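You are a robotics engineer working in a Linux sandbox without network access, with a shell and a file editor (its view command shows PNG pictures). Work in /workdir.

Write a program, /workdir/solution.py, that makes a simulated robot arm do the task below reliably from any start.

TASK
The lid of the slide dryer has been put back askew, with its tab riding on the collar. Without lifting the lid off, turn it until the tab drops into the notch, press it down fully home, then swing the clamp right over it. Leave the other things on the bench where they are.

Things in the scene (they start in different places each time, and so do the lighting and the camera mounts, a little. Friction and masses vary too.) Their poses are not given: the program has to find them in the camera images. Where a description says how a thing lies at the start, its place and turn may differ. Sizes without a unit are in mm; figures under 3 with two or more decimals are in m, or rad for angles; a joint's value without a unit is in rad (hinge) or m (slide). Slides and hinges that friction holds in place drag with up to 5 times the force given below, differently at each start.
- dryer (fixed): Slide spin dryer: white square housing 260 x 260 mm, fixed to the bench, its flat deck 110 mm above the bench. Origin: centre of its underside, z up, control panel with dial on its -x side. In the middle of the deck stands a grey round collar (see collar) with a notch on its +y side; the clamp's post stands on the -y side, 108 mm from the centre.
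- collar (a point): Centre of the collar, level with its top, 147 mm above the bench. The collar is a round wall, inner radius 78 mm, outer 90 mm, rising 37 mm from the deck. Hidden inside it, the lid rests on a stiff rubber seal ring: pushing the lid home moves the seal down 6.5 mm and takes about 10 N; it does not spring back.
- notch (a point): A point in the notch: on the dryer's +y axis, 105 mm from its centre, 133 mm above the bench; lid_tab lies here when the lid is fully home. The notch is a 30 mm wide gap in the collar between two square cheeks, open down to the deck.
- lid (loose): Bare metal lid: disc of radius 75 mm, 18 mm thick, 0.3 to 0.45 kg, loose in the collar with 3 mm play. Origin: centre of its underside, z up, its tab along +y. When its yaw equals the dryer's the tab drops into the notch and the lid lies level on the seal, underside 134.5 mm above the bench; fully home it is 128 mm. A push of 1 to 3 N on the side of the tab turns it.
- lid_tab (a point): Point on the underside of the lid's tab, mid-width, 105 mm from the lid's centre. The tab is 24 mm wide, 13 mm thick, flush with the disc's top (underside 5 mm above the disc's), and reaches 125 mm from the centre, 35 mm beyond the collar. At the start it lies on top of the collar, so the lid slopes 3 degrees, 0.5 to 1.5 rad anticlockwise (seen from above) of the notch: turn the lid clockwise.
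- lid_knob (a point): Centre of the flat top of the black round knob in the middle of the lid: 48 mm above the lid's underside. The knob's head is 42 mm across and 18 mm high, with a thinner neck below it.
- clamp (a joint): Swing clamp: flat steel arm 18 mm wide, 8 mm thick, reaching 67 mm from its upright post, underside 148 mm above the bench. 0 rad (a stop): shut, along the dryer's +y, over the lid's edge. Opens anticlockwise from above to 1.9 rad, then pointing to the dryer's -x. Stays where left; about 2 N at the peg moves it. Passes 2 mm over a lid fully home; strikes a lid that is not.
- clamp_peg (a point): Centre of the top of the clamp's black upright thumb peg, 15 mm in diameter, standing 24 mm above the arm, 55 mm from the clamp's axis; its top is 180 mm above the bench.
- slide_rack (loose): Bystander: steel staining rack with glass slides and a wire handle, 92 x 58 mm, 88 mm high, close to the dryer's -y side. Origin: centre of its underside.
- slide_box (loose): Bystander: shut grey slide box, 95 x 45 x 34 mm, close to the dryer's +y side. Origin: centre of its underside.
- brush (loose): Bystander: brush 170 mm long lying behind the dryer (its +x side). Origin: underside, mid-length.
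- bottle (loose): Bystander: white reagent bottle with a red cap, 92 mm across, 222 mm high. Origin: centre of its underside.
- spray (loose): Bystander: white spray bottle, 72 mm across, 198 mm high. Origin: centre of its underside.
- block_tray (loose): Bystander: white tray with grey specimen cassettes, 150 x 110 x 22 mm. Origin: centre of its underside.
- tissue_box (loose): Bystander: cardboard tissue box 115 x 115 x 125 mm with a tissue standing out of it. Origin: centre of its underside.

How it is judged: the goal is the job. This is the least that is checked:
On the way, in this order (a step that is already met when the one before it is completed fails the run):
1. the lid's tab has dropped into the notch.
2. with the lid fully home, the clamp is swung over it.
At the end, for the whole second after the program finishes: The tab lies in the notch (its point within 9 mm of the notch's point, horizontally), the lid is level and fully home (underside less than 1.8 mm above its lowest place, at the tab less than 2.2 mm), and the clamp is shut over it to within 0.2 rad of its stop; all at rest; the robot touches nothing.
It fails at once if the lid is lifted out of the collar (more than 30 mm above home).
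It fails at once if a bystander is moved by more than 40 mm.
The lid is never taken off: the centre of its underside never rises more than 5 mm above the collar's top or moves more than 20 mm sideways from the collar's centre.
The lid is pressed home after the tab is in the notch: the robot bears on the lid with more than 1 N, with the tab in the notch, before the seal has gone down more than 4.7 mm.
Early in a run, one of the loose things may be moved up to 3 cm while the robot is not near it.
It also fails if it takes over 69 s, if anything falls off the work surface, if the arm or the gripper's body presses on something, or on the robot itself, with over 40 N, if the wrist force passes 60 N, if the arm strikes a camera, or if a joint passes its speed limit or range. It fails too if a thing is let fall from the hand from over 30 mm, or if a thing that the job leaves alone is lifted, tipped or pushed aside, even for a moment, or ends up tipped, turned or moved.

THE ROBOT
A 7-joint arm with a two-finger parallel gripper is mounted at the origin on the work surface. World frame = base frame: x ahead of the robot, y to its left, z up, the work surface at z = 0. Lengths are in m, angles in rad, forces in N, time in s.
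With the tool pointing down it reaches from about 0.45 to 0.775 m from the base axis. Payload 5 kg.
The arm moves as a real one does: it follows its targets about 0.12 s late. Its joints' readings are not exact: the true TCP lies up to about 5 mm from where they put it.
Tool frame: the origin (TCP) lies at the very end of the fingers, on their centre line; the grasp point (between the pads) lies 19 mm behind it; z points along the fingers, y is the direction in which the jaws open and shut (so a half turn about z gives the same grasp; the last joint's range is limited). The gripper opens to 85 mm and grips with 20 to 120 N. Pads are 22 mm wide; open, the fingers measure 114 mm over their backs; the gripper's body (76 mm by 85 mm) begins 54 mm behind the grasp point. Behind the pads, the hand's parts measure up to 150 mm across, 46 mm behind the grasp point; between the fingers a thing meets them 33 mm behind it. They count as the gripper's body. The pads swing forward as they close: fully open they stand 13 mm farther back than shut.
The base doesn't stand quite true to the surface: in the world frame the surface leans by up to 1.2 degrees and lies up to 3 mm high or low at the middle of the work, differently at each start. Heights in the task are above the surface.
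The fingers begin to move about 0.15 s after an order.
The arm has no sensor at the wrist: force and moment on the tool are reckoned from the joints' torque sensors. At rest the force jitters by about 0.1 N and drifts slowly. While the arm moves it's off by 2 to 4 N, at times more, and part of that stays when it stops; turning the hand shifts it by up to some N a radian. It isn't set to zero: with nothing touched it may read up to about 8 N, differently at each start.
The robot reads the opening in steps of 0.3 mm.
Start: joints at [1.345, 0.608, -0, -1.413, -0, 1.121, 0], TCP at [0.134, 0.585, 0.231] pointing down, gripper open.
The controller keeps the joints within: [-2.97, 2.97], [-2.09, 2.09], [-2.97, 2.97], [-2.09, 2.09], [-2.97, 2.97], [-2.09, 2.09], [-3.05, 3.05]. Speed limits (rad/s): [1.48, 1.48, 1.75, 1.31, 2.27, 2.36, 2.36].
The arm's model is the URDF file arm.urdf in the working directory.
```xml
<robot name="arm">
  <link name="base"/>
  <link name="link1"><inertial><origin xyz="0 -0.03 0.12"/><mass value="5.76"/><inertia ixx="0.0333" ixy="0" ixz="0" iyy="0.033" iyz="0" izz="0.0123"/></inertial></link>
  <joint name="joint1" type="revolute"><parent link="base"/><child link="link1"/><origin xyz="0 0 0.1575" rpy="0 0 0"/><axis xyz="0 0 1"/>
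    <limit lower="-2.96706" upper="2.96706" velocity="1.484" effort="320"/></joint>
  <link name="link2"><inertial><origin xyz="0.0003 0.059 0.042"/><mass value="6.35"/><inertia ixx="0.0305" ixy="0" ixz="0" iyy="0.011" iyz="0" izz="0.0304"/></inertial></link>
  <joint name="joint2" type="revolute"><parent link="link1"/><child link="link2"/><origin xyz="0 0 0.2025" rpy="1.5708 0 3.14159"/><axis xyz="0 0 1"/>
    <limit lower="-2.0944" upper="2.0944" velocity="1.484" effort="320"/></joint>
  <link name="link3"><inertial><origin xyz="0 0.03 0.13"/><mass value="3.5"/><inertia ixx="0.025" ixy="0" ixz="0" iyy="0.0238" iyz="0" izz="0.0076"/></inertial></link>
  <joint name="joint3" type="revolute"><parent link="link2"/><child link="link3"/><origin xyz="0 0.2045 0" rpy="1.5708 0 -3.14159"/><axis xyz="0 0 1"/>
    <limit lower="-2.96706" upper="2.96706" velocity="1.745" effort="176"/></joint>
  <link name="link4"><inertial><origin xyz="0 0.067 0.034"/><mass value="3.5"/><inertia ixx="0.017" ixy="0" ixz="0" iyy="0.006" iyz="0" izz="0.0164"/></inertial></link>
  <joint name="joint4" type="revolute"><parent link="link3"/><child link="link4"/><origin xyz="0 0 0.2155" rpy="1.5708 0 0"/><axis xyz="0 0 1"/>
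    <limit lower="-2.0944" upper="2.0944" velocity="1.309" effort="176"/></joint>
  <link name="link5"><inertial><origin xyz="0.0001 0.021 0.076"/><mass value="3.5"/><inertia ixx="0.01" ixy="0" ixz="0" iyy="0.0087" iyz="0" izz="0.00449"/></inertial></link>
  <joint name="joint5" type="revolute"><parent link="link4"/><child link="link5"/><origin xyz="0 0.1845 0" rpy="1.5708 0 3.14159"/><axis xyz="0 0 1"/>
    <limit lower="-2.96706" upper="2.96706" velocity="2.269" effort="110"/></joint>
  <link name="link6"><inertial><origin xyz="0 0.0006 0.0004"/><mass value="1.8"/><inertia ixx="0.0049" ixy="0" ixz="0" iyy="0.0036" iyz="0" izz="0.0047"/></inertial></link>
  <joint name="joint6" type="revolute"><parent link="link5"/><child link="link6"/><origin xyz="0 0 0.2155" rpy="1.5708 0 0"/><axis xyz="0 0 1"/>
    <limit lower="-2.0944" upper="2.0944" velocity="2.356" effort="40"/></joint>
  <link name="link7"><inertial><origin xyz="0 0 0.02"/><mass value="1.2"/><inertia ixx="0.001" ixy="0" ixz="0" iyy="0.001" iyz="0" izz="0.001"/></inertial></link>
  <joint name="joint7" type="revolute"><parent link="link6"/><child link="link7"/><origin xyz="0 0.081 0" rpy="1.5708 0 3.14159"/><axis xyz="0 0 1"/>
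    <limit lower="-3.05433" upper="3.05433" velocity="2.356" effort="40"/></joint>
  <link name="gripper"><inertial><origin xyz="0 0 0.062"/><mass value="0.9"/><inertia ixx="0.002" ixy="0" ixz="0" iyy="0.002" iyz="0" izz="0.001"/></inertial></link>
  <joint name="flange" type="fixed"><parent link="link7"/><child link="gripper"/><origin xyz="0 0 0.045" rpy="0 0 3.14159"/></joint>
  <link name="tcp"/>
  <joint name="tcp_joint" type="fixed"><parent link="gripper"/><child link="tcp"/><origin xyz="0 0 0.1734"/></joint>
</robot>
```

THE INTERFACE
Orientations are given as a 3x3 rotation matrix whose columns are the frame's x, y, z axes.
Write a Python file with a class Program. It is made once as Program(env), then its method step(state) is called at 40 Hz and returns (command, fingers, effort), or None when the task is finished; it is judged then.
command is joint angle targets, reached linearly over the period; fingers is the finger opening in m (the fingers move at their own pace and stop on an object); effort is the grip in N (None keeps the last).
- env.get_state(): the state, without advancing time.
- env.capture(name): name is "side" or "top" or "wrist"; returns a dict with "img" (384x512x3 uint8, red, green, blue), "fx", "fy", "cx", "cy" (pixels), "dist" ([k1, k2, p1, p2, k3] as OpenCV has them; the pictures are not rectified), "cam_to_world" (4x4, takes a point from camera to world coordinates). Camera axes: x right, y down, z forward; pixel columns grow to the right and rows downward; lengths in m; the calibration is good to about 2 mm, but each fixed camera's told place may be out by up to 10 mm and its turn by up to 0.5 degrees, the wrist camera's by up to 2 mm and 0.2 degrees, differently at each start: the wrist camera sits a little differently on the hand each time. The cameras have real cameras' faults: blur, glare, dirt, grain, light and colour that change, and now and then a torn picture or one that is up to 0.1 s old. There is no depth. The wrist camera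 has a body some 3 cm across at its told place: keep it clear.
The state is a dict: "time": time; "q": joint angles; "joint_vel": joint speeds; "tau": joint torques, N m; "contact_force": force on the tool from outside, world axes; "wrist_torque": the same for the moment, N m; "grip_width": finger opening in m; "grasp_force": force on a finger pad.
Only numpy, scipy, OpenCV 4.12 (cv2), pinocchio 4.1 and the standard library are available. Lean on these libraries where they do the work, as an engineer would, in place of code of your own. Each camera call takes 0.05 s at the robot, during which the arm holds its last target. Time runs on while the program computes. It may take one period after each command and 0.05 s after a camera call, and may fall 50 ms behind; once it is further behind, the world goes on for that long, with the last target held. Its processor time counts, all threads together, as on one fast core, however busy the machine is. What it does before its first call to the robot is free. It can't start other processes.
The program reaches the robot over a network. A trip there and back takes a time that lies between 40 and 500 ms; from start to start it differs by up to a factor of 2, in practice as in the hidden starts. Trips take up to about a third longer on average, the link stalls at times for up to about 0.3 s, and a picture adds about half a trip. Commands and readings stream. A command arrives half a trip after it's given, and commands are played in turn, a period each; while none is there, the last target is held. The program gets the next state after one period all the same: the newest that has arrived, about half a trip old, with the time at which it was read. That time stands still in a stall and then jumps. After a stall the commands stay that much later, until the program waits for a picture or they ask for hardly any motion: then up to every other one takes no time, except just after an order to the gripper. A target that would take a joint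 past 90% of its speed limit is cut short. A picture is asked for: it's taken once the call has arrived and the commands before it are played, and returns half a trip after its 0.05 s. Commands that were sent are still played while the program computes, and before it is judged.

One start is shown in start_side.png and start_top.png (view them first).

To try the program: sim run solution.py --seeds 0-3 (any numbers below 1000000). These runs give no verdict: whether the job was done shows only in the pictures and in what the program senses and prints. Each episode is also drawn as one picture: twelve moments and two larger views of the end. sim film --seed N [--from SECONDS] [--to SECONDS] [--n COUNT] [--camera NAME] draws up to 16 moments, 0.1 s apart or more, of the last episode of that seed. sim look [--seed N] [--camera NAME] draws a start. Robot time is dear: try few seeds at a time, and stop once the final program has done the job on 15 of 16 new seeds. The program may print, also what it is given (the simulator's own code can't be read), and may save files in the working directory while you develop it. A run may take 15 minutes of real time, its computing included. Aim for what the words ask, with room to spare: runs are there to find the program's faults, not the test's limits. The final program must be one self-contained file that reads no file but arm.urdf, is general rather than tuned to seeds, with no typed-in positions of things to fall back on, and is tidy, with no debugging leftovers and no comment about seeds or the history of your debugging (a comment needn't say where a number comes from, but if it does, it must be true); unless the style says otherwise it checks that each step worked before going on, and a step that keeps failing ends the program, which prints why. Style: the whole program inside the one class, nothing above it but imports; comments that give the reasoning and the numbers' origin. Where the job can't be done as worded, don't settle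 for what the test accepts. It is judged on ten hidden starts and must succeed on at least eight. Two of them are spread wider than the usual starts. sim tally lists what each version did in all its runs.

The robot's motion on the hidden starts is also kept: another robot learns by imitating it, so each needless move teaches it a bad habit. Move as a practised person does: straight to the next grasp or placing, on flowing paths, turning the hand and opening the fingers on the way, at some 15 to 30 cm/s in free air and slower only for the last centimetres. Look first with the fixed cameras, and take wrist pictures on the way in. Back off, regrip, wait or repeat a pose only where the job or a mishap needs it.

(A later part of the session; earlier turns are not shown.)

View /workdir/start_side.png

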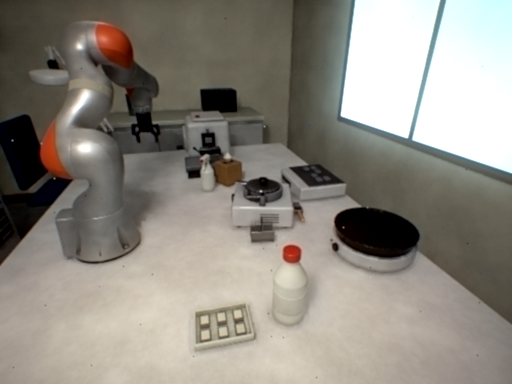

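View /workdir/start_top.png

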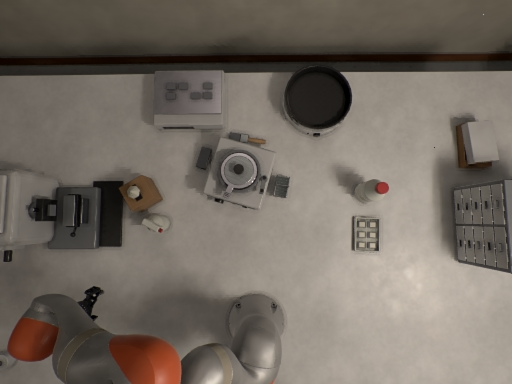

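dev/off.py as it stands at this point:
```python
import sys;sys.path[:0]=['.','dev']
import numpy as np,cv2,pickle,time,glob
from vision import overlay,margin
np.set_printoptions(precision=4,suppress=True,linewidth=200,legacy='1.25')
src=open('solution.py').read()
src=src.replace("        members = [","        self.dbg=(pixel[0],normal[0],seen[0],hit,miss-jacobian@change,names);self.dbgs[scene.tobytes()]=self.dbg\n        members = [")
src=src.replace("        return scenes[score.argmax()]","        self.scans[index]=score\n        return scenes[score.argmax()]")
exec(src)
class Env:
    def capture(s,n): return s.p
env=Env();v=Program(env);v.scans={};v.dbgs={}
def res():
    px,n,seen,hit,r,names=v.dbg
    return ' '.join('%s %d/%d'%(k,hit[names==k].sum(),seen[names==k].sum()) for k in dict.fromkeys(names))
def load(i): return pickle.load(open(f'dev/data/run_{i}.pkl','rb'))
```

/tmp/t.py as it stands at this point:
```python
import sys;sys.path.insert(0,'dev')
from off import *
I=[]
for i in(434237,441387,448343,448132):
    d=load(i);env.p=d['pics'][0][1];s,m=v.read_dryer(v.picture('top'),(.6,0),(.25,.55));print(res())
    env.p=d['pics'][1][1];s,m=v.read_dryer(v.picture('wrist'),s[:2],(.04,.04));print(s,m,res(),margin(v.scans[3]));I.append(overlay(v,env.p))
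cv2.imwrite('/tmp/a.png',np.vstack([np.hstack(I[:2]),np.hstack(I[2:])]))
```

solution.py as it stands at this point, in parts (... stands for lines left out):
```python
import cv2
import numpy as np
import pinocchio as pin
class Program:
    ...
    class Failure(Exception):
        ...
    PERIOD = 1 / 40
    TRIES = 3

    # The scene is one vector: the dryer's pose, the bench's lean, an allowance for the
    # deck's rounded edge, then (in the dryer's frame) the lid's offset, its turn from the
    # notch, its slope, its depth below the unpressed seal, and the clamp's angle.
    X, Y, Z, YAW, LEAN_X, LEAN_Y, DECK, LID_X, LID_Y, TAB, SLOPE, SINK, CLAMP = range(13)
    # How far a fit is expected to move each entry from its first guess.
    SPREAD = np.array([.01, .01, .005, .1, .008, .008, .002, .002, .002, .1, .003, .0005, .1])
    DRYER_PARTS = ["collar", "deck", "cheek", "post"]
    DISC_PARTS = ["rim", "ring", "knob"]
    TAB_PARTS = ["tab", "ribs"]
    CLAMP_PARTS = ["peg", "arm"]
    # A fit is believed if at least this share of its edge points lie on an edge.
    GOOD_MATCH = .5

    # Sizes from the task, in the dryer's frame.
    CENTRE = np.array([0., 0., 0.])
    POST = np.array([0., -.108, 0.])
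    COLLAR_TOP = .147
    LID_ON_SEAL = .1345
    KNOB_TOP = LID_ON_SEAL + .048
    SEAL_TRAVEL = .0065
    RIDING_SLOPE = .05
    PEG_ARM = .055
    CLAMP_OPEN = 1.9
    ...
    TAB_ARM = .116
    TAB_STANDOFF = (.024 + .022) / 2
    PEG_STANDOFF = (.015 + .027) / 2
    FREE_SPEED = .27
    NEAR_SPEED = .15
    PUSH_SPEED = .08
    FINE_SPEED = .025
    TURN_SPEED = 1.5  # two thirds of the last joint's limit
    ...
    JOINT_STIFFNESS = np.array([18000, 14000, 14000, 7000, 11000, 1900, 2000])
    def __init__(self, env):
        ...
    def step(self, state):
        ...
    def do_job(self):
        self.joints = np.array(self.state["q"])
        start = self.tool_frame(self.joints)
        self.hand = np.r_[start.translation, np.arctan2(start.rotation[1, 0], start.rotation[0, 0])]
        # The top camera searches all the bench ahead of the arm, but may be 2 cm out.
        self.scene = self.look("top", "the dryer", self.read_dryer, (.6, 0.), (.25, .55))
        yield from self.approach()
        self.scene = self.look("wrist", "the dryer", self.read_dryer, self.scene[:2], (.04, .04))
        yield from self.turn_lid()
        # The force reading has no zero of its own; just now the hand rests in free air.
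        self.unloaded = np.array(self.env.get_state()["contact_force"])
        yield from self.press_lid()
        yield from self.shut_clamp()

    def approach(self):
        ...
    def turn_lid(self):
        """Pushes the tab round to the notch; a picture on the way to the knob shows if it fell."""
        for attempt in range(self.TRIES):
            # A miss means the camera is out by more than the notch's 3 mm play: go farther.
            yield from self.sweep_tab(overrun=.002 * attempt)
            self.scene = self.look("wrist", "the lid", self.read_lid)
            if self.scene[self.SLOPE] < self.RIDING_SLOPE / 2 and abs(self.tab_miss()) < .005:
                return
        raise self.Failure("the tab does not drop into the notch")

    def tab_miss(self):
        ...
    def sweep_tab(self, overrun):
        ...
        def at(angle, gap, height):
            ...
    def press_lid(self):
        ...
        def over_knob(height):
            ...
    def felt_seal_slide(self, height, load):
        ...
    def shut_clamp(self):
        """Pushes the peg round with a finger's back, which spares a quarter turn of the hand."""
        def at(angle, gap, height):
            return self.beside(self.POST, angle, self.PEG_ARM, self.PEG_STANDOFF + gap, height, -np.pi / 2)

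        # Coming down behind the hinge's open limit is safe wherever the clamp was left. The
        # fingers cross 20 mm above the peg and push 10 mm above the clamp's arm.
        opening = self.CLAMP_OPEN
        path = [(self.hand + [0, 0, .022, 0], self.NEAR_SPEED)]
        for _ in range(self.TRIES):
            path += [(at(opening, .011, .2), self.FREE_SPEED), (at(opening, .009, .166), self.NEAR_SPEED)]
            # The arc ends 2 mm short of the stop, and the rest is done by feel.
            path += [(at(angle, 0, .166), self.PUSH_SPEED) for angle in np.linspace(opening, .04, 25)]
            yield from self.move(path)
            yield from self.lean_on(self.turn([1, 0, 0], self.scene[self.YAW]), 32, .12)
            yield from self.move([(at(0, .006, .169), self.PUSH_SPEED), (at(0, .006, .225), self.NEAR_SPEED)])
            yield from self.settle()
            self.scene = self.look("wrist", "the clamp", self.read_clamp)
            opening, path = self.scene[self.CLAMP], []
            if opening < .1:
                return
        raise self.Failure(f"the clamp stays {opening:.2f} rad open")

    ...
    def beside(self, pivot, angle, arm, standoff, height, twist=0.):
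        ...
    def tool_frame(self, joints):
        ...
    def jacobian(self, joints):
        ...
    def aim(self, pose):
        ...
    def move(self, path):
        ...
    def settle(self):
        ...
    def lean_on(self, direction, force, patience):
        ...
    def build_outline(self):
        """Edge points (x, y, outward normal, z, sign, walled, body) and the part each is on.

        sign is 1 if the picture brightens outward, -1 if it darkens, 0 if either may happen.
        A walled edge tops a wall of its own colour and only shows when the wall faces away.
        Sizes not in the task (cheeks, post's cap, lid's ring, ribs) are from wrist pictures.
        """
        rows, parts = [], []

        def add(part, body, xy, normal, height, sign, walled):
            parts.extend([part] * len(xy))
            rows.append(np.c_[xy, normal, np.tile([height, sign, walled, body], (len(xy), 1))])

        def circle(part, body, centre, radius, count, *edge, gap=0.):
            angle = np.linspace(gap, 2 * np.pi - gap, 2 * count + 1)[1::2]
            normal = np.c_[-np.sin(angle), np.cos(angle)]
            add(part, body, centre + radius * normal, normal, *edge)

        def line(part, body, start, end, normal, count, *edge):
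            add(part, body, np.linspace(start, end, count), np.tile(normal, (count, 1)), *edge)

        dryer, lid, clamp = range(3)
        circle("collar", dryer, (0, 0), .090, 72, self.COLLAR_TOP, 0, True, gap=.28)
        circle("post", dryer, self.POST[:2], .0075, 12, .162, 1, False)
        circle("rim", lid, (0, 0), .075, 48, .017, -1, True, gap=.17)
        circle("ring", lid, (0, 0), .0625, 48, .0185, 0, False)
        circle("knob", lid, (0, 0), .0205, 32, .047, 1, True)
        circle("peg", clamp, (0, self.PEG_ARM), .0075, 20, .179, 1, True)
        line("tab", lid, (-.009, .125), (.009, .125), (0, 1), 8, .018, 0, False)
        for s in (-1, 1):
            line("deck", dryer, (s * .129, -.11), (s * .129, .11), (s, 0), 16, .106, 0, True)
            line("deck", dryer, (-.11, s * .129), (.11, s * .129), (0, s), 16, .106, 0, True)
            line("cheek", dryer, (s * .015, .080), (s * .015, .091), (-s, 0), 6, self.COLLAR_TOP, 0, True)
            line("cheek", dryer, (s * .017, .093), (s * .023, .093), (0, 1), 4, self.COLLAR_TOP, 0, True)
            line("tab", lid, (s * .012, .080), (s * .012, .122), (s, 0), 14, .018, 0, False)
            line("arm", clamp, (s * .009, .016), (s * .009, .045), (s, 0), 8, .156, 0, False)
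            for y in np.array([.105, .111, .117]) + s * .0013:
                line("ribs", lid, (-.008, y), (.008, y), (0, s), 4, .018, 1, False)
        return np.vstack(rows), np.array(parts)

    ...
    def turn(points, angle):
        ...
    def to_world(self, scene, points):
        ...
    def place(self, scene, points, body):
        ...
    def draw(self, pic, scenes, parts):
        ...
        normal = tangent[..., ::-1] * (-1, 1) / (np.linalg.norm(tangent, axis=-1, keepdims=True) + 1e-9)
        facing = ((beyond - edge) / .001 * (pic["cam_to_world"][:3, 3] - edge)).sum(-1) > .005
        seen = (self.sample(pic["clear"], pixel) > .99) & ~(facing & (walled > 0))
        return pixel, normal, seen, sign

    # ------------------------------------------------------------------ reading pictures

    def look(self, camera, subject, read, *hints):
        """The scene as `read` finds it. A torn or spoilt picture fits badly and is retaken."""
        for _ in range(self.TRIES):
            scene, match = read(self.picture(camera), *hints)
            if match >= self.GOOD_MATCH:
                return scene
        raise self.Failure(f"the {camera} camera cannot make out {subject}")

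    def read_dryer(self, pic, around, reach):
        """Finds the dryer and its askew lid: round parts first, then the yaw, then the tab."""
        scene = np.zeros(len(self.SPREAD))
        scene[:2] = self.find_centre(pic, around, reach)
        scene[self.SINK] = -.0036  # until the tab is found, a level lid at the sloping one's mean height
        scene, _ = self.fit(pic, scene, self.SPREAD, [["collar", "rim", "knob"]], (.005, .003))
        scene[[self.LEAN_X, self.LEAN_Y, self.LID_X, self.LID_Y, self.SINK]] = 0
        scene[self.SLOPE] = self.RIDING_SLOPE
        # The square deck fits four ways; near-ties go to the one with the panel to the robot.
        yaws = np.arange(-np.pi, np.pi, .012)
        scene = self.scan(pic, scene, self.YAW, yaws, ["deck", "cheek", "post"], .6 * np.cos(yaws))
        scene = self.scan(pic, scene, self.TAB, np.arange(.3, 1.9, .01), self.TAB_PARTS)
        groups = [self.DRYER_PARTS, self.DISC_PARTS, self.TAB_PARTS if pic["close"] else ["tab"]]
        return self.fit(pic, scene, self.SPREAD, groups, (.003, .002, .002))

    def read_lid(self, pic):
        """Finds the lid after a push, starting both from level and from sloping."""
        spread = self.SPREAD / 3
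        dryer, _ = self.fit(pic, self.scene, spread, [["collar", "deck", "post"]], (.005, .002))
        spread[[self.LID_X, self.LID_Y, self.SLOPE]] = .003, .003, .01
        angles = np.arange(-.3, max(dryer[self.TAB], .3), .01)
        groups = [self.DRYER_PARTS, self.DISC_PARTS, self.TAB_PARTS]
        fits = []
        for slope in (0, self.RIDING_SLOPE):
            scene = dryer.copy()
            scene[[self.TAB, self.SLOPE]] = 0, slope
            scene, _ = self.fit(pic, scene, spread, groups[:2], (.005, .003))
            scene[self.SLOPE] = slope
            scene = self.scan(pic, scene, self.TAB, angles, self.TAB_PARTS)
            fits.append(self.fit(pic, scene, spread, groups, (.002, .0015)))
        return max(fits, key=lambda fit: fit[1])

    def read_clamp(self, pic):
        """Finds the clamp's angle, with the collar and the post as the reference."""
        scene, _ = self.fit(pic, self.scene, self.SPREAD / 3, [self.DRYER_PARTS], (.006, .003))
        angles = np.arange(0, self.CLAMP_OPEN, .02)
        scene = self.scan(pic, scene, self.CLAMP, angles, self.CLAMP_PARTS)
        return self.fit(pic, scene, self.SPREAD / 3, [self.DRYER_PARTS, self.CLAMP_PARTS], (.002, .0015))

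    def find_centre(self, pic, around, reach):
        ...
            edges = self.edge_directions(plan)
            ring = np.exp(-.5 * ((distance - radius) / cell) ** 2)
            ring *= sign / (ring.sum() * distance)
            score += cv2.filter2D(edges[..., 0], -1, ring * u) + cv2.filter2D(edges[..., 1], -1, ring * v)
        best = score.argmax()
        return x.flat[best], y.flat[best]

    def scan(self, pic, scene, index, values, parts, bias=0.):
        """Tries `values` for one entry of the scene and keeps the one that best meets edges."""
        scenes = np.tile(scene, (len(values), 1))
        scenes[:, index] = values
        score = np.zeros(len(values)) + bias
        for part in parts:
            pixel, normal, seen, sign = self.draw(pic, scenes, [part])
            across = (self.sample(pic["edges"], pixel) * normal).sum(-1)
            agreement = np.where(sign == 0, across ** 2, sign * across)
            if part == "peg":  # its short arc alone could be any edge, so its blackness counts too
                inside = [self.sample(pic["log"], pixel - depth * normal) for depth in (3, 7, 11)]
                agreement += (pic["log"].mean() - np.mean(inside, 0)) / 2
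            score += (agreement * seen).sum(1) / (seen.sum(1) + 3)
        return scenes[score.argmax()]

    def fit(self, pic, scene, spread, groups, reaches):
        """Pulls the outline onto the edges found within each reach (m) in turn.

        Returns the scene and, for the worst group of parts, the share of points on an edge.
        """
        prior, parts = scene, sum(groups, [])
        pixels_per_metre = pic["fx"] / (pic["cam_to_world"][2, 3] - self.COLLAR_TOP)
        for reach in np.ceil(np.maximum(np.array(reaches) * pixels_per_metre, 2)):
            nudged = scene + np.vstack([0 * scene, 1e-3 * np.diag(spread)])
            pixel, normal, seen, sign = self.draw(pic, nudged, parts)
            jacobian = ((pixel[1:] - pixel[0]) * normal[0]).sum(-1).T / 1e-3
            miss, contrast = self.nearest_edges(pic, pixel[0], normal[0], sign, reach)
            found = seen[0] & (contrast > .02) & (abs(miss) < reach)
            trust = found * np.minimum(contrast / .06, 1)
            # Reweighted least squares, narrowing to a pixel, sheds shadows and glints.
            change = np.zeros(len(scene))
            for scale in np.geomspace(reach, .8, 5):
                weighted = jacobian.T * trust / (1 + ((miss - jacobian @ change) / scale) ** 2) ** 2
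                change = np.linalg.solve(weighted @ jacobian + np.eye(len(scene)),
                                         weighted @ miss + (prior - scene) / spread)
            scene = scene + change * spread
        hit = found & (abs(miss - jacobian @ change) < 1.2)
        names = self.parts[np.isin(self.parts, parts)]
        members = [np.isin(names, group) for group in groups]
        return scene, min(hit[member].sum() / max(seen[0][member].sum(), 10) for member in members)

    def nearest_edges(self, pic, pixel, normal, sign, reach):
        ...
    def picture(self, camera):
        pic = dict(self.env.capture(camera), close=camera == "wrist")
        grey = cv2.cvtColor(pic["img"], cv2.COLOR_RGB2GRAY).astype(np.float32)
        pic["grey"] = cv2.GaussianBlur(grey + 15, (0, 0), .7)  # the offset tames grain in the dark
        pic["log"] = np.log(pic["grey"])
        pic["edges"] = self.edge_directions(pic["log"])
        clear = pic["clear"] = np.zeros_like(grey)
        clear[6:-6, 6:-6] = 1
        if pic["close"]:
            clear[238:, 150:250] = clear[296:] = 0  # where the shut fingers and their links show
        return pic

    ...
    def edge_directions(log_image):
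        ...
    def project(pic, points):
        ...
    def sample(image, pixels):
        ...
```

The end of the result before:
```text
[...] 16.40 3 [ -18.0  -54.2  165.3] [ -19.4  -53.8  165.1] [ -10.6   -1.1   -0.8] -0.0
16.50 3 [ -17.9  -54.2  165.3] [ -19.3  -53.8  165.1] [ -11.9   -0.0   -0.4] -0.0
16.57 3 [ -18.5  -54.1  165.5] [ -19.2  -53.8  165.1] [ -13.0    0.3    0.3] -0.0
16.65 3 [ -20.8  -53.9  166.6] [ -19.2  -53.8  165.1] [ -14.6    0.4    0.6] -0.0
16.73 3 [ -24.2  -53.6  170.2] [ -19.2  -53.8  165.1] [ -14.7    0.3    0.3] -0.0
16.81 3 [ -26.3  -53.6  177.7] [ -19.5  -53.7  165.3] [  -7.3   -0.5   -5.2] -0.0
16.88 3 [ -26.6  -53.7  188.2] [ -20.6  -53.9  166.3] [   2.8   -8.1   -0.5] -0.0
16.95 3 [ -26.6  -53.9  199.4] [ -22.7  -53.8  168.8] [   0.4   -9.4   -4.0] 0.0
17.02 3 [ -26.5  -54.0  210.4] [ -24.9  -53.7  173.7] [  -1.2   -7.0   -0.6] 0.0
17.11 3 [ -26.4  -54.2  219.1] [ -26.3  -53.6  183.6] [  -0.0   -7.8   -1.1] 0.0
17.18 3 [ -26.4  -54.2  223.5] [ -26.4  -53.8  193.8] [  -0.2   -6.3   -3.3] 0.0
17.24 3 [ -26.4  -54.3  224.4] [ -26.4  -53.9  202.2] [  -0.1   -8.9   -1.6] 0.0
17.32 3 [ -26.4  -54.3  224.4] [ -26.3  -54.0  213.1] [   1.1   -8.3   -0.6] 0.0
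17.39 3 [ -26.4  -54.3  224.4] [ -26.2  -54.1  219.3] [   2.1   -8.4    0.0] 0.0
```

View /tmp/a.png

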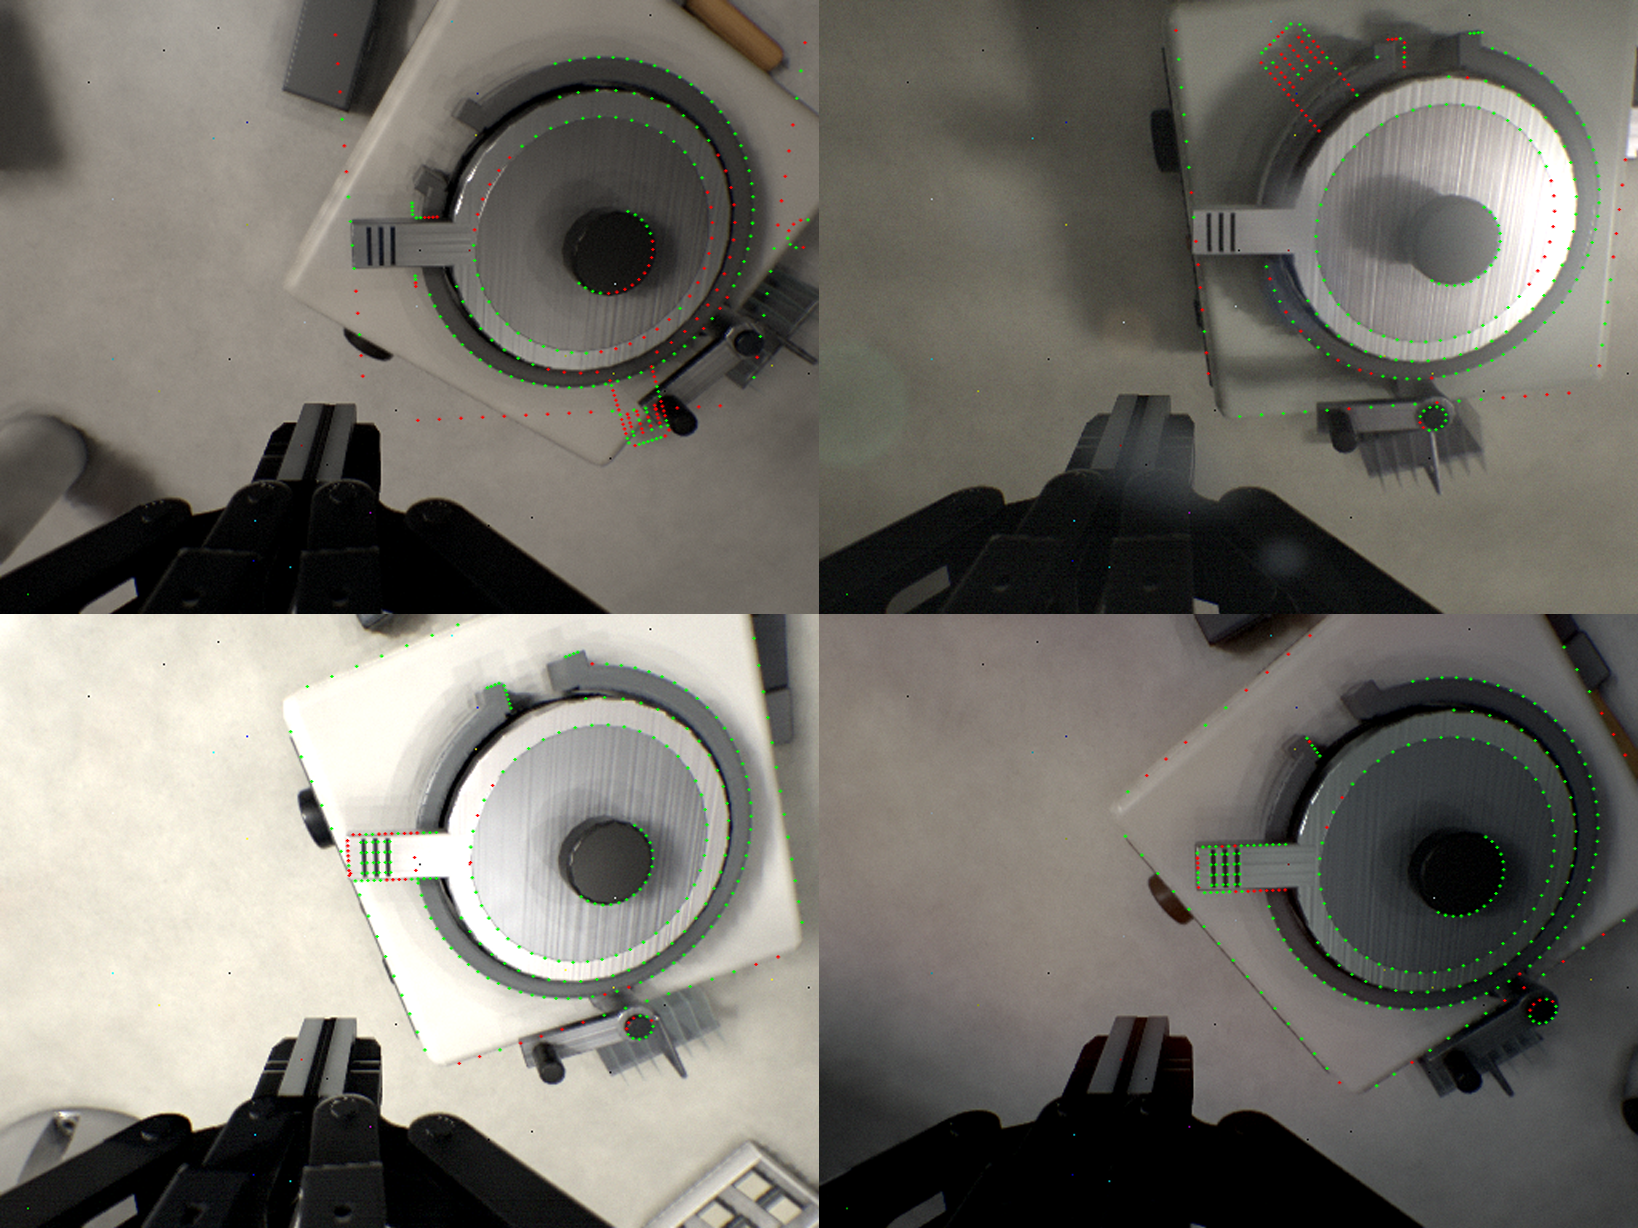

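```bash
cd /workdir; python3 - <<'E'
s=open('solution.py').read()
def rep(a,b):
    global s
    assert s.count(a)==1,a
    s=s.replace(a,b)
def between(a,b,new):
    global s
    i=s.index(a);j=s.index(b,i);s=s[:i]+new+s[j:]
between('    def scan(','    def fit(','''    def scan(self, pic, scene, index, values, parts, bias=0.):
        """Tries `values` for one entry of the scene and keeps the one that best meets edges."""
        scenes = np.tile(scene, (len(values), 1))
        scenes[:, index] = values
        # The other entries may still be 2 mm out, a rib's width, so each part may shift a little.
        shifts = .0014 * pic["scale"] * (np.indices((3, 3)).reshape(2, -1).T - 1)
        score = np.zeros(len(values)) + bias
        for part in parts:
            pixel, normal, seen, sign = self.draw(pic, scenes, [part])
            totals = []
            for shift in shifts:
                across = np.einsum("ijk,ijk->ij", self.sample(pic["edges"], pixel + shift), normal)
                agreement = np.where(sign == 0, across ** 2, sign * across)
                totals.append((agreement * seen).sum(1))
            total = np.max(totals, 0)
            if part == "peg":  # its short arc alone could be any edge, so its blackness counts too
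                inside = [self.sample(pic["log"], pixel - depth * normal) for depth in (3, 7, 11)]
                total += ((pic["log"].mean() - np.mean(inside, 0)) * seen).sum(1) / 2
            score += total / (seen.sum(1) + 3)
        return scenes[score.argmax()]

''')
rep('''        pixels_per_metre = pic["fx"] / (pic["cam_to_world"][2, 3] - self.COLLAR_TOP)\n''','')
rep('* pixels_per_metre','* pic["scale"]')
rep('''        pic["log"] = np.log''','''        pic["scale"] = pic["fx"] / (pic["cam_to_world"][2, 3] - self.COLLAR_TOP)  # pixels per metre
        pic["log"] = np.log''')
between('    def read_dryer(','    def read_lid(','''    def read_dryer(self, pic):
        """Finds the dryer and its askew lid: round parts first, then the yaw, then the tab."""
        yaws, tabs = np.arange(-np.pi, np.pi, .015), np.arange(.35, 1.8, .01)
        scene = np.zeros(len(self.SPREAD))
        if self.scene is None:
            # Search all the bench ahead of the arm. The square deck fits four ways, and
            # near-ties go to the one that has the control panel towards the robot.
            scene[:2] = self.find_centre(pic, (.6, 0.), (.25, .55))
            yaw_bias, tab_bias = .6 * np.cos(yaws), 0.
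        else:
            # The top camera's place may be 2 cm out, but its angles deserve to settle ties.
            scene[:2] = self.find_centre(pic, self.scene[:2], (.04, .04))
            yaw_bias = .5 * (abs(yaws - self.scene[self.YAW]) < .08)
            tab_bias = .3 * (abs(tabs - self.scene[self.TAB]) < .1)
        scene[self.SINK] = -.0036  # until the tab is found, a level lid at the sloping one's mean height
        scene, _ = self.fit(pic, scene, self.SPREAD, [["collar", "rim", "knob"]], (.005, .003))
        scene[[self.LEAN_X, self.LEAN_Y, self.LID_X, self.LID_Y, self.SINK]] = 0
        scene[self.SLOPE] = self.RIDING_SLOPE
        tab_parts = self.TAB_PARTS if pic["close"] else ["tab"]  # from afar the ribs blur together
        scene = self.scan(pic, scene, self.YAW, yaws, self.YAW_PARTS, yaw_bias)
        scene = self.scan(pic, scene, self.TAB, tabs, tab_parts, tab_bias)
        groups = [self.ROUND_PARTS, self.YAW_PARTS, tab_parts]
        return self.fit(pic, scene, self.SPREAD, groups, (.004, .003, .002))

''')
rep('''        # The top camera searches all the bench ahead of the arm, but may be 2 cm out.\n''','')
rep(', (.6, 0.), (.25, .55))\n        yield',')\n        yield')
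rep('self.read_dryer, self.scene[:2], (.04, .04))','self.read_dryer)')
rep('read, *hints):','read):');rep('(camera), *hints)','(camera))')
rep('''    DRYER_PARTS = ["collar", "deck", "cheek", "post"]
    DISC_PARTS = ["rim", "ring", "knob"]''','''    ROUND_PARTS = ["collar", "rim", "ring", "knob"]
    YAW_PARTS = ["deck", "cheek", "post"]''')
rep('[self.DRYER_PARTS, self.DISC_PARTS, self.TAB_PARTS]','[self.ROUND_PARTS, self.YAW_PARTS, self.TAB_PARTS]')
rep('''        scene, _ = self.fit(pic, self.scene, self.SPREAD / 3, [self.DRYER_PARTS], (.006, .003))''','''        fixed = ["collar", "deck", "post"]
        scene, _ = self.fit(pic, self.scene, self.SPREAD / 3, [fixed], (.006, .003))''')
rep('[self.DRYER_PARTS, self.CLAMP_PARTS]','[fixed, self.CLAMP_PARTS]')
rep('(-s, 0), 6, self.COLLAR_TOP, 0, True)','(-s, 0), 6, self.COLLAR_TOP, 0, False)')
rep('(0, 1), 4, self.COLLAR_TOP, 0, True)','(0, 1), 4, self.COLLAR_TOP, 0, False)')
rep('.0075, 12, .162, 1, False)','.0075, 24, .162, 1, True)')
between('        for _ in range(self.TRIES):\n            path +=','            yield from self.move([(at(0, .006, .169)','''        for attempt in range(self.TRIES):
            path += [(at(opening, .011, .2), self.FREE_SPEED), (at(opening, .009, .166), self.NEAR_SPEED)]
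            path += [(at(angle, 0, .166), self.PUSH_SPEED) for angle in np.linspace(opening, .1, 25)]
            yield from self.move(path + [(at(0, -.002 * attempt, .166), self.FINE_SPEED)])
''')
open('solution.py','w').write(s)
E
cat > dev/replay.py <<'E'
import sys;sys.path.insert(0,'dev')
from off import *
def replay(verbose=True,files=None):
    out=[]
    for f in files or sorted(glob.glob('dev/data/run_*')):
        d=pickle.load(open(f,'rb'));v.scene=None
        for n,env.p in d['pics']:
            T=env.p['cam_to_world']
            if n=='top' or T[2,3]>.42: kind='dryer'
            else: kind='lid' if v.turn(T[:3,3]-v.scene[:3],-v.scene[3])[1]>-.08 else 'clamp'
            t=time.process_time();pic=v.picture(n);s,m=getattr(v,'read_'+kind)(pic);t=time.process_time()-t;v.dbg=v.dbgs[s.tobytes()]
            if verbose: print(f[-10:-4],n[0],kind,'%.2f'%m,s,'%.2fs'%t,'\n            ',res(),*([margin(v.scans[3]),margin(v.scans[9],30)] if kind=='dryer' else [margin(v.scans[12],12)] if kind=='clamp' else []))
            v.scene=s;out.append((f,n,kind,pic,s,m,v.dbg))
    return out
if __name__=='__main__': replay(files=[f'dev/data/run_{a}.pkl' for a in sys.argv[1:]])
E
python3 dev/replay.py
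```

```text
424490 t dryer 0.85 [ 0.5881 -0.0264 -0.0041  0.0867  0.002   0.0022 -0.0004 -0.0009 -0.0002  0.6565  0.05    0.      0.    ] 0.11s 
             collar 44/48 post 13/13 rim 32/32 ring 30/48 knob 18/18 tab 35/36 deck 47/48 cheek 20/20 (2.8, 1.67) (0.64, 0.56)
424490 w dryer 0.80 [ 0.5907 -0.02   -0.0031  0.085   0.0162  0.0121 -0.001  -0.0006 -0.0001  0.6629  0.0486  0.0003  0.    ] 0.05s 
             collar 39/55 post 13/13 rim 33/34 ring 42/48 knob 19/19 tab 24/36 deck 35/40 cheek 13/14 ribs 24/24 (2.69, 1.3) (1.89, 0.66)
424490 w lid 0.85 [ 0.5892 -0.0207 -0.0027  0.0889  0.0197  0.0148 -0.0018  0.0028  0.001   0.0175 -0.0029  0.0003  0.    ] 0.04s 
             collar 49/52 post 12/12 rim 40/40 ring 36/41 knob 20/20 tab 35/36 deck 25/28 cheek 14/20 ribs 24/24
424490 w clamp 0.89 [ 0.5897 -0.0195 -0.0029  0.0857  0.0221  0.0161 -0.0006  0.0028  0.001   0.0175 -0.0029  0.0003  0.0067] 0.02s 
             collar 24/25 post 11/14 peg 11/11 deck 22/23 arm 13/16 (1.81, 1.37)
434237 t dryer 0.76 [ 0.6016  0.0304 -0.0009 -0.4076  0.0004  0.0044 -0.0007 -0.0002 -0.0009  0.5508  0.05    0.      0.    ] 0.11s 
             collar 41/47 post 12/12 rim 28/30 ring 22/48 knob 17/17 tab 36/36 deck 47/48 cheek 20/20 (2.81, 1.89) (0.66, 0.23)
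434237 w dryer 0.62 [ 0.5944  0.0278 -0.0022 -0.4044  0.0077  0.0119 -0.0009 -0.0003 -0.0003  0.5548  0.0501  0.0002  0.    ] 0.05s 
             collar 61/63 post 12/12 rim 36/36 ring 44/48 knob 18/18 tab 19/36 deck 21/47 cheek 16/20 ribs 24/24 (2.57, 1.29) (1.96, 0.26)
434237 w dryer 0.62 [ 0.5945  0.0278 -0.0022 -0.4033  0.0075  0.011  -0.0009 -0.0004 -0.0003  0.5538  0.0501  0.0002  0.    ] 0.05s 
             collar 60/63 post 12/12 rim 36/36 ring 42/48 knob 18/18 tab 19/36 deck 22/47 cheek 15/20 ribs 24/24 (2.54, 1.29) (1.94, 0.25)
434237 w lid 0.74 [ 0.5936  0.0278 -0.001  -0.3976  0.0052  0.0134 -0.0006  0.0023  0.0009  0.3486  0.053   0.0003  0.    ] 0.04s 
             collar 40/51 post 13/13 rim 26/35 ring 36/41 knob 19/19 tab 32/36 deck 23/33 cheek 13/20 ribs 24/24
434237 w lid 0.58 [ 0.5936  0.0282 -0.0014 -0.4039  0.005   0.0171 -0.0011 -0.0006  0.0002  0.3513  0.0514  0.0003  0.    ] 0.04s 
             collar 48/52 post 13/13 rim 33/34 ring 34/40 knob 18/18 tab 16/36 deck 22/34 cheek 18/20 ribs 19/24
434237 w lid 0.78 [ 0.5936  0.0279 -0.001  -0.4056  0.0023  0.0217 -0.0014  0.0018  0.0011  0.3623  0.0477  0.0003  0.    ] 0.04s 
             collar 44/52 post 13/13 rim 36/36 ring 36/40 knob 20/20 tab 32/36 deck 25/34 cheek 14/20 ribs 24/24
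441387 t dryer 0.62 [ 0.5324  0.1888  0.0009 -0.4559  0.0033 -0.0022 -0.0005 -0.0009 -0.0001  1.4445  0.0499  0.      0.    ] 0.11s 
             collar 37/43 post 13/13 rim 28/28 ring 3/48 knob 17/17 tab 36/36 deck 47/48 cheek 15/20 (2.54, 1.74) (0.85, 0.52)
441387 w dryer 0.68 [ 0.5415  0.1825  0.0006 -0.4708  0.0146  0.0056 -0.0003  0.0001 -0.0006  1.4601  0.0489  0.0003  0.    ] 0.05s 
             collar 49/55 post 12/12 rim 36/36 ring 42/48 knob 18/18 tab 35/36 deck 21/41 cheek 17/20 ribs 24/24 (2.24, 1.14) (1.02, 0.46)
441387 w dryer 0.63 [ 0.5418  0.182  -0.     -0.4729  0.0134  0.0041 -0.0012 -0.0004 -0.0004  1.4628  0.0493  0.      0.    ] 0.05s 
             collar 49/55 post 12/12 rim 35/36 ring 41/48 knob 18/18 tab 35/36 deck 16/41 cheek 18/20 ribs 24/24 (2.24, 1.09) (1.11, 0.5)
441387 w dryer 0.66 [ 0.5415  0.1823  0.0005 -0.4698  0.0126  0.0078  0.0004 -0.     -0.0005  1.458   0.0488  0.0002  0.    ] 0.05s 
             collar 52/55 post 11/12 rim 35/36 ring 42/48 knob 18/18 tab 35/36 deck 20/41 cheek 17/20 ribs 24/24 (2.26, 1.09) (1.23, 0.51)
448132 t dryer 0.71 [ 0.6385  0.0366 -0.0049  0.4562 -0.0056  0.0016 -0.0015  0.0001 -0.0008  0.891   0.0502  0.      0.    ] 0.10s 
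             collar 44/45 post 13/13 rim 30/30 ring 9/48 knob 17/17 tab 27/36 deck 47/48 cheek 20/20 (2.77, 1.67) (0.61, 0.28)
448132 w dryer 0.74 [ 0.6515  0.0234 -0.0024  0.4588 -0.0128 -0.0017 -0.0008 -0.0002 -0.0003  0.9117  0.0499  0.0005  0.    ] 0.05s 
             collar 59/60 post 10/12 rim 34/34 ring 46/48 knob 17/17 tab 23/36 deck 30/46 cheek 18/20 ribs 24/24 (2.63, 1.17) (1.91, 0.29)
448132 w lid 0.79 [ 0.6503  0.0244 -0.002   0.4568 -0.0166  0.0013 -0.0016  0.0024  0.0005  0.0417  0.0013  0.0004  0.    ] 0.04s 
             collar 48/52 post 12/12 rim 36/37 ring 38/41 knob 19/19 tab 29/36 deck 20/29 cheek 16/20 ribs 24/24
448132 w clamp 0.74 [ 0.6522  0.0254 -0.0023  0.4548 -0.0117  0.006  -0.0005  0.0024  0.0005  0.0417  0.0013  0.0004 -0.0063] 0.02s 
             collar 21/21 post 14/14 peg 4/7 deck 19/20 arm 13/16 (1.76, 1.22)
448343 t dryer 0.86 [ 0.5597 -0.0328 -0.0003 -0.491  -0.0025  0.0034 -0.0011 -0.0003 -0.0001  1.222   0.0501  0.      0.    ] 0.11s 
             collar 48/57 post 13/13 rim 34/34 ring 37/48 knob 18/18 tab 31/36 deck 64/64 cheek 20/20 (2.72, 1.74) (0.6, 0.29)
448343 w dryer 0.73 [ 0.5563 -0.0351  0.0013 -0.4772 -0.0027  0.0175 -0.0007 -0.0001 -0.0006  1.2278  0.0487  0.0004  0.    ] 0.05s 
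             collar 55/60 post 11/12 rim 36/36 ring 45/48 knob 18/18 tab 20/36 deck 44/52 cheek 16/20 ribs 24/24 (2.61, 1.13) (1.76, 0.32)
448343 w lid 0.72 [ 0.5547 -0.0343  0.0013 -0.4812 -0.0004  0.0186 -0.0012  0.0023  0.0008  0.0341  0.0062  0.0004  0.    ] 0.04s 
             collar 47/52 post 11/12 rim 35/36 ring 31/41 knob 18/19 tab 32/36 deck 21/29 cheek 12/20 ribs 23/24
448343 w clamp 0.70 [ 0.5563 -0.0334  0.001  -0.4826 -0.0022  0.0169  0.001   0.0023  0.0008  0.0341  0.0062  0.0004 -0.0044] 0.02s 
             collar 17/21 post 14/14 peg 2/5 deck 18/35 arm 15/16 (1.54, 1.33)
```

```bash
cd /workdir; cat > /tmp/t.py <<'E'
import sys;sys.path.insert(0,'dev')
from replay import *
o=replay(False);I=[]
for k in(5,8,11,21):
    v.dbg=o[k][6];I.append(overlay(v,o[k][3]))
cv2.imwrite('/tmp/a.png',np.vstack([np.hstack(I[:2]),np.hstack(I[2:])]))
for f,n,kind,pic,s,m,dbg in o:
    if n=='top':continue
    row=[]
    for part,g in(('deck',[16]*4),('tab',[8,14,14]),('cheek',[6,4,6,4]),('post',[24]),('knob',[32]),('ring',[48]),('rim',[48])):
        px,nn,seen,sign=v.draw(pic,s[None],[part]);mi,c=v.nearest_edges(pic,px[0],nn[0],sign,5);mi=np.where(seen[0],mi/pic['scale']*1e3,np.nan)
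        row+=[part]+['%5.1f'%np.nanmedian(a) if np.isfinite(a).any() else '    -' for a in np.split(mi,np.cumsum(g)[:-1])]
    print(f[-10:-4],kind[:3],*row)
E
python3 /tmp/t.py
```

View /tmp/a.png

```text
424490 dry deck   0.0  -0.3   0.2   0.2 tab   1.3  -0.5  -0.1 cheek  -1.0   0.2  -0.4     - post   0.4 knob  -0.2 ring   0.0 rim  -0.2
424490 lid deck     -  -0.2     -  -0.2 tab   0.3  -0.1  -0.1 cheek   2.1   0.2   2.5   0.4 post   0.1 knob  -0.1 ring   0.0 rim  -0.1
424490 cla deck   0.0     -   0.0     - tab     -     -     - cheek     -     -     -     - post  -0.2 knob  -1.5 ring   0.2 rim  -1.5
434237 dry deck  -1.5  -0.4  -0.1   2.3 tab   1.3   0.0   0.7 cheek   3.8  -0.2   0.5   0.0 post  -0.2 knob   0.0 ring   0.1 rim  -0.4
434237 dry deck  -1.5  -0.2  -0.1   2.1 tab   1.3   0.0   0.7 cheek   3.7   0.0   0.6   0.0 post  -0.2 knob   0.0 ring   0.2 rim  -0.4
434237 lid deck  -2.3  -0.6   0.1   0.1 tab   0.2  -0.3  -0.1 cheek   0.0  -0.1  -0.4   0.7 post   0.4 knob  -0.1 ring   0.0 rim  -0.1
434237 lid deck  -1.8   0.1  -1.1   0.1 tab   0.1   1.8  -1.7 cheek  -0.6   0.1  -0.1   0.4 post   0.0 knob  -0.1 ring   0.1 rim  -0.3
434237 lid deck  -1.9   0.1  -0.6   0.3 tab   0.4  -0.3  -0.4 cheek  -1.1   0.1   0.0   0.6 post   0.1 knob  -0.1 ring   0.1 rim  -0.1
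441387 dry deck   1.3  -0.8  -3.2     - tab   0.2  -0.4  -0.5 cheek  -0.4  -1.2  -0.5   0.5 post   0.0 knob   0.0 ring   0.0 rim  -0.4
441387 dry deck   2.5  -0.4  -2.3     - tab   0.7  -0.5  -0.5 cheek  -0.8  -1.0  -0.3   0.8 post  -0.1 knob   0.0 ring   0.2 rim  -0.2
441387 dry deck   0.6  -1.3  -3.4     - tab   0.4  -0.4  -0.6 cheek  -0.6  -1.1  -0.8   0.6 post  -0.1 knob   0.0 ring   0.0 rim  -0.4
448132 dry deck   0.2  -0.2  -0.9   1.7 tab   0.8  -1.3  -0.2 cheek  -0.1   0.3   0.0   0.3 post   0.6 knob   0.0 ring   0.0 rim  -0.5
448132 lid deck     -  -0.4     -   0.1 tab   0.4  -0.7  -0.4 cheek   0.9   0.0   0.0   0.4 post   0.1 knob   0.0 ring   0.3 rim  -0.1
448132 cla deck  -0.1     -   0.1     - tab     -     -     - cheek     -     -     -     - post  -0.3 knob     - ring  -0.1 rim  -1.5
448343 dry deck   0.4  -1.3  -0.6   0.0 tab   2.4  -0.6  -1.1 cheek  -0.6   0.1  -1.4   0.2 post   0.0 knob  -0.2 ring   0.0 rim  -0.2
448343 lid deck     -  -0.3     -   0.1 tab   0.2  -0.1   0.0 cheek   0.4   0.1   1.9   0.9 post   0.5 knob  -0.1 ring   0.0 rim  -0.1
448343 cla deck  -1.4   0.4  -0.3     - tab     -     -     - cheek     -     -     -     - post   0.0 knob     - ring  -0.7 rim  -1.6
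```

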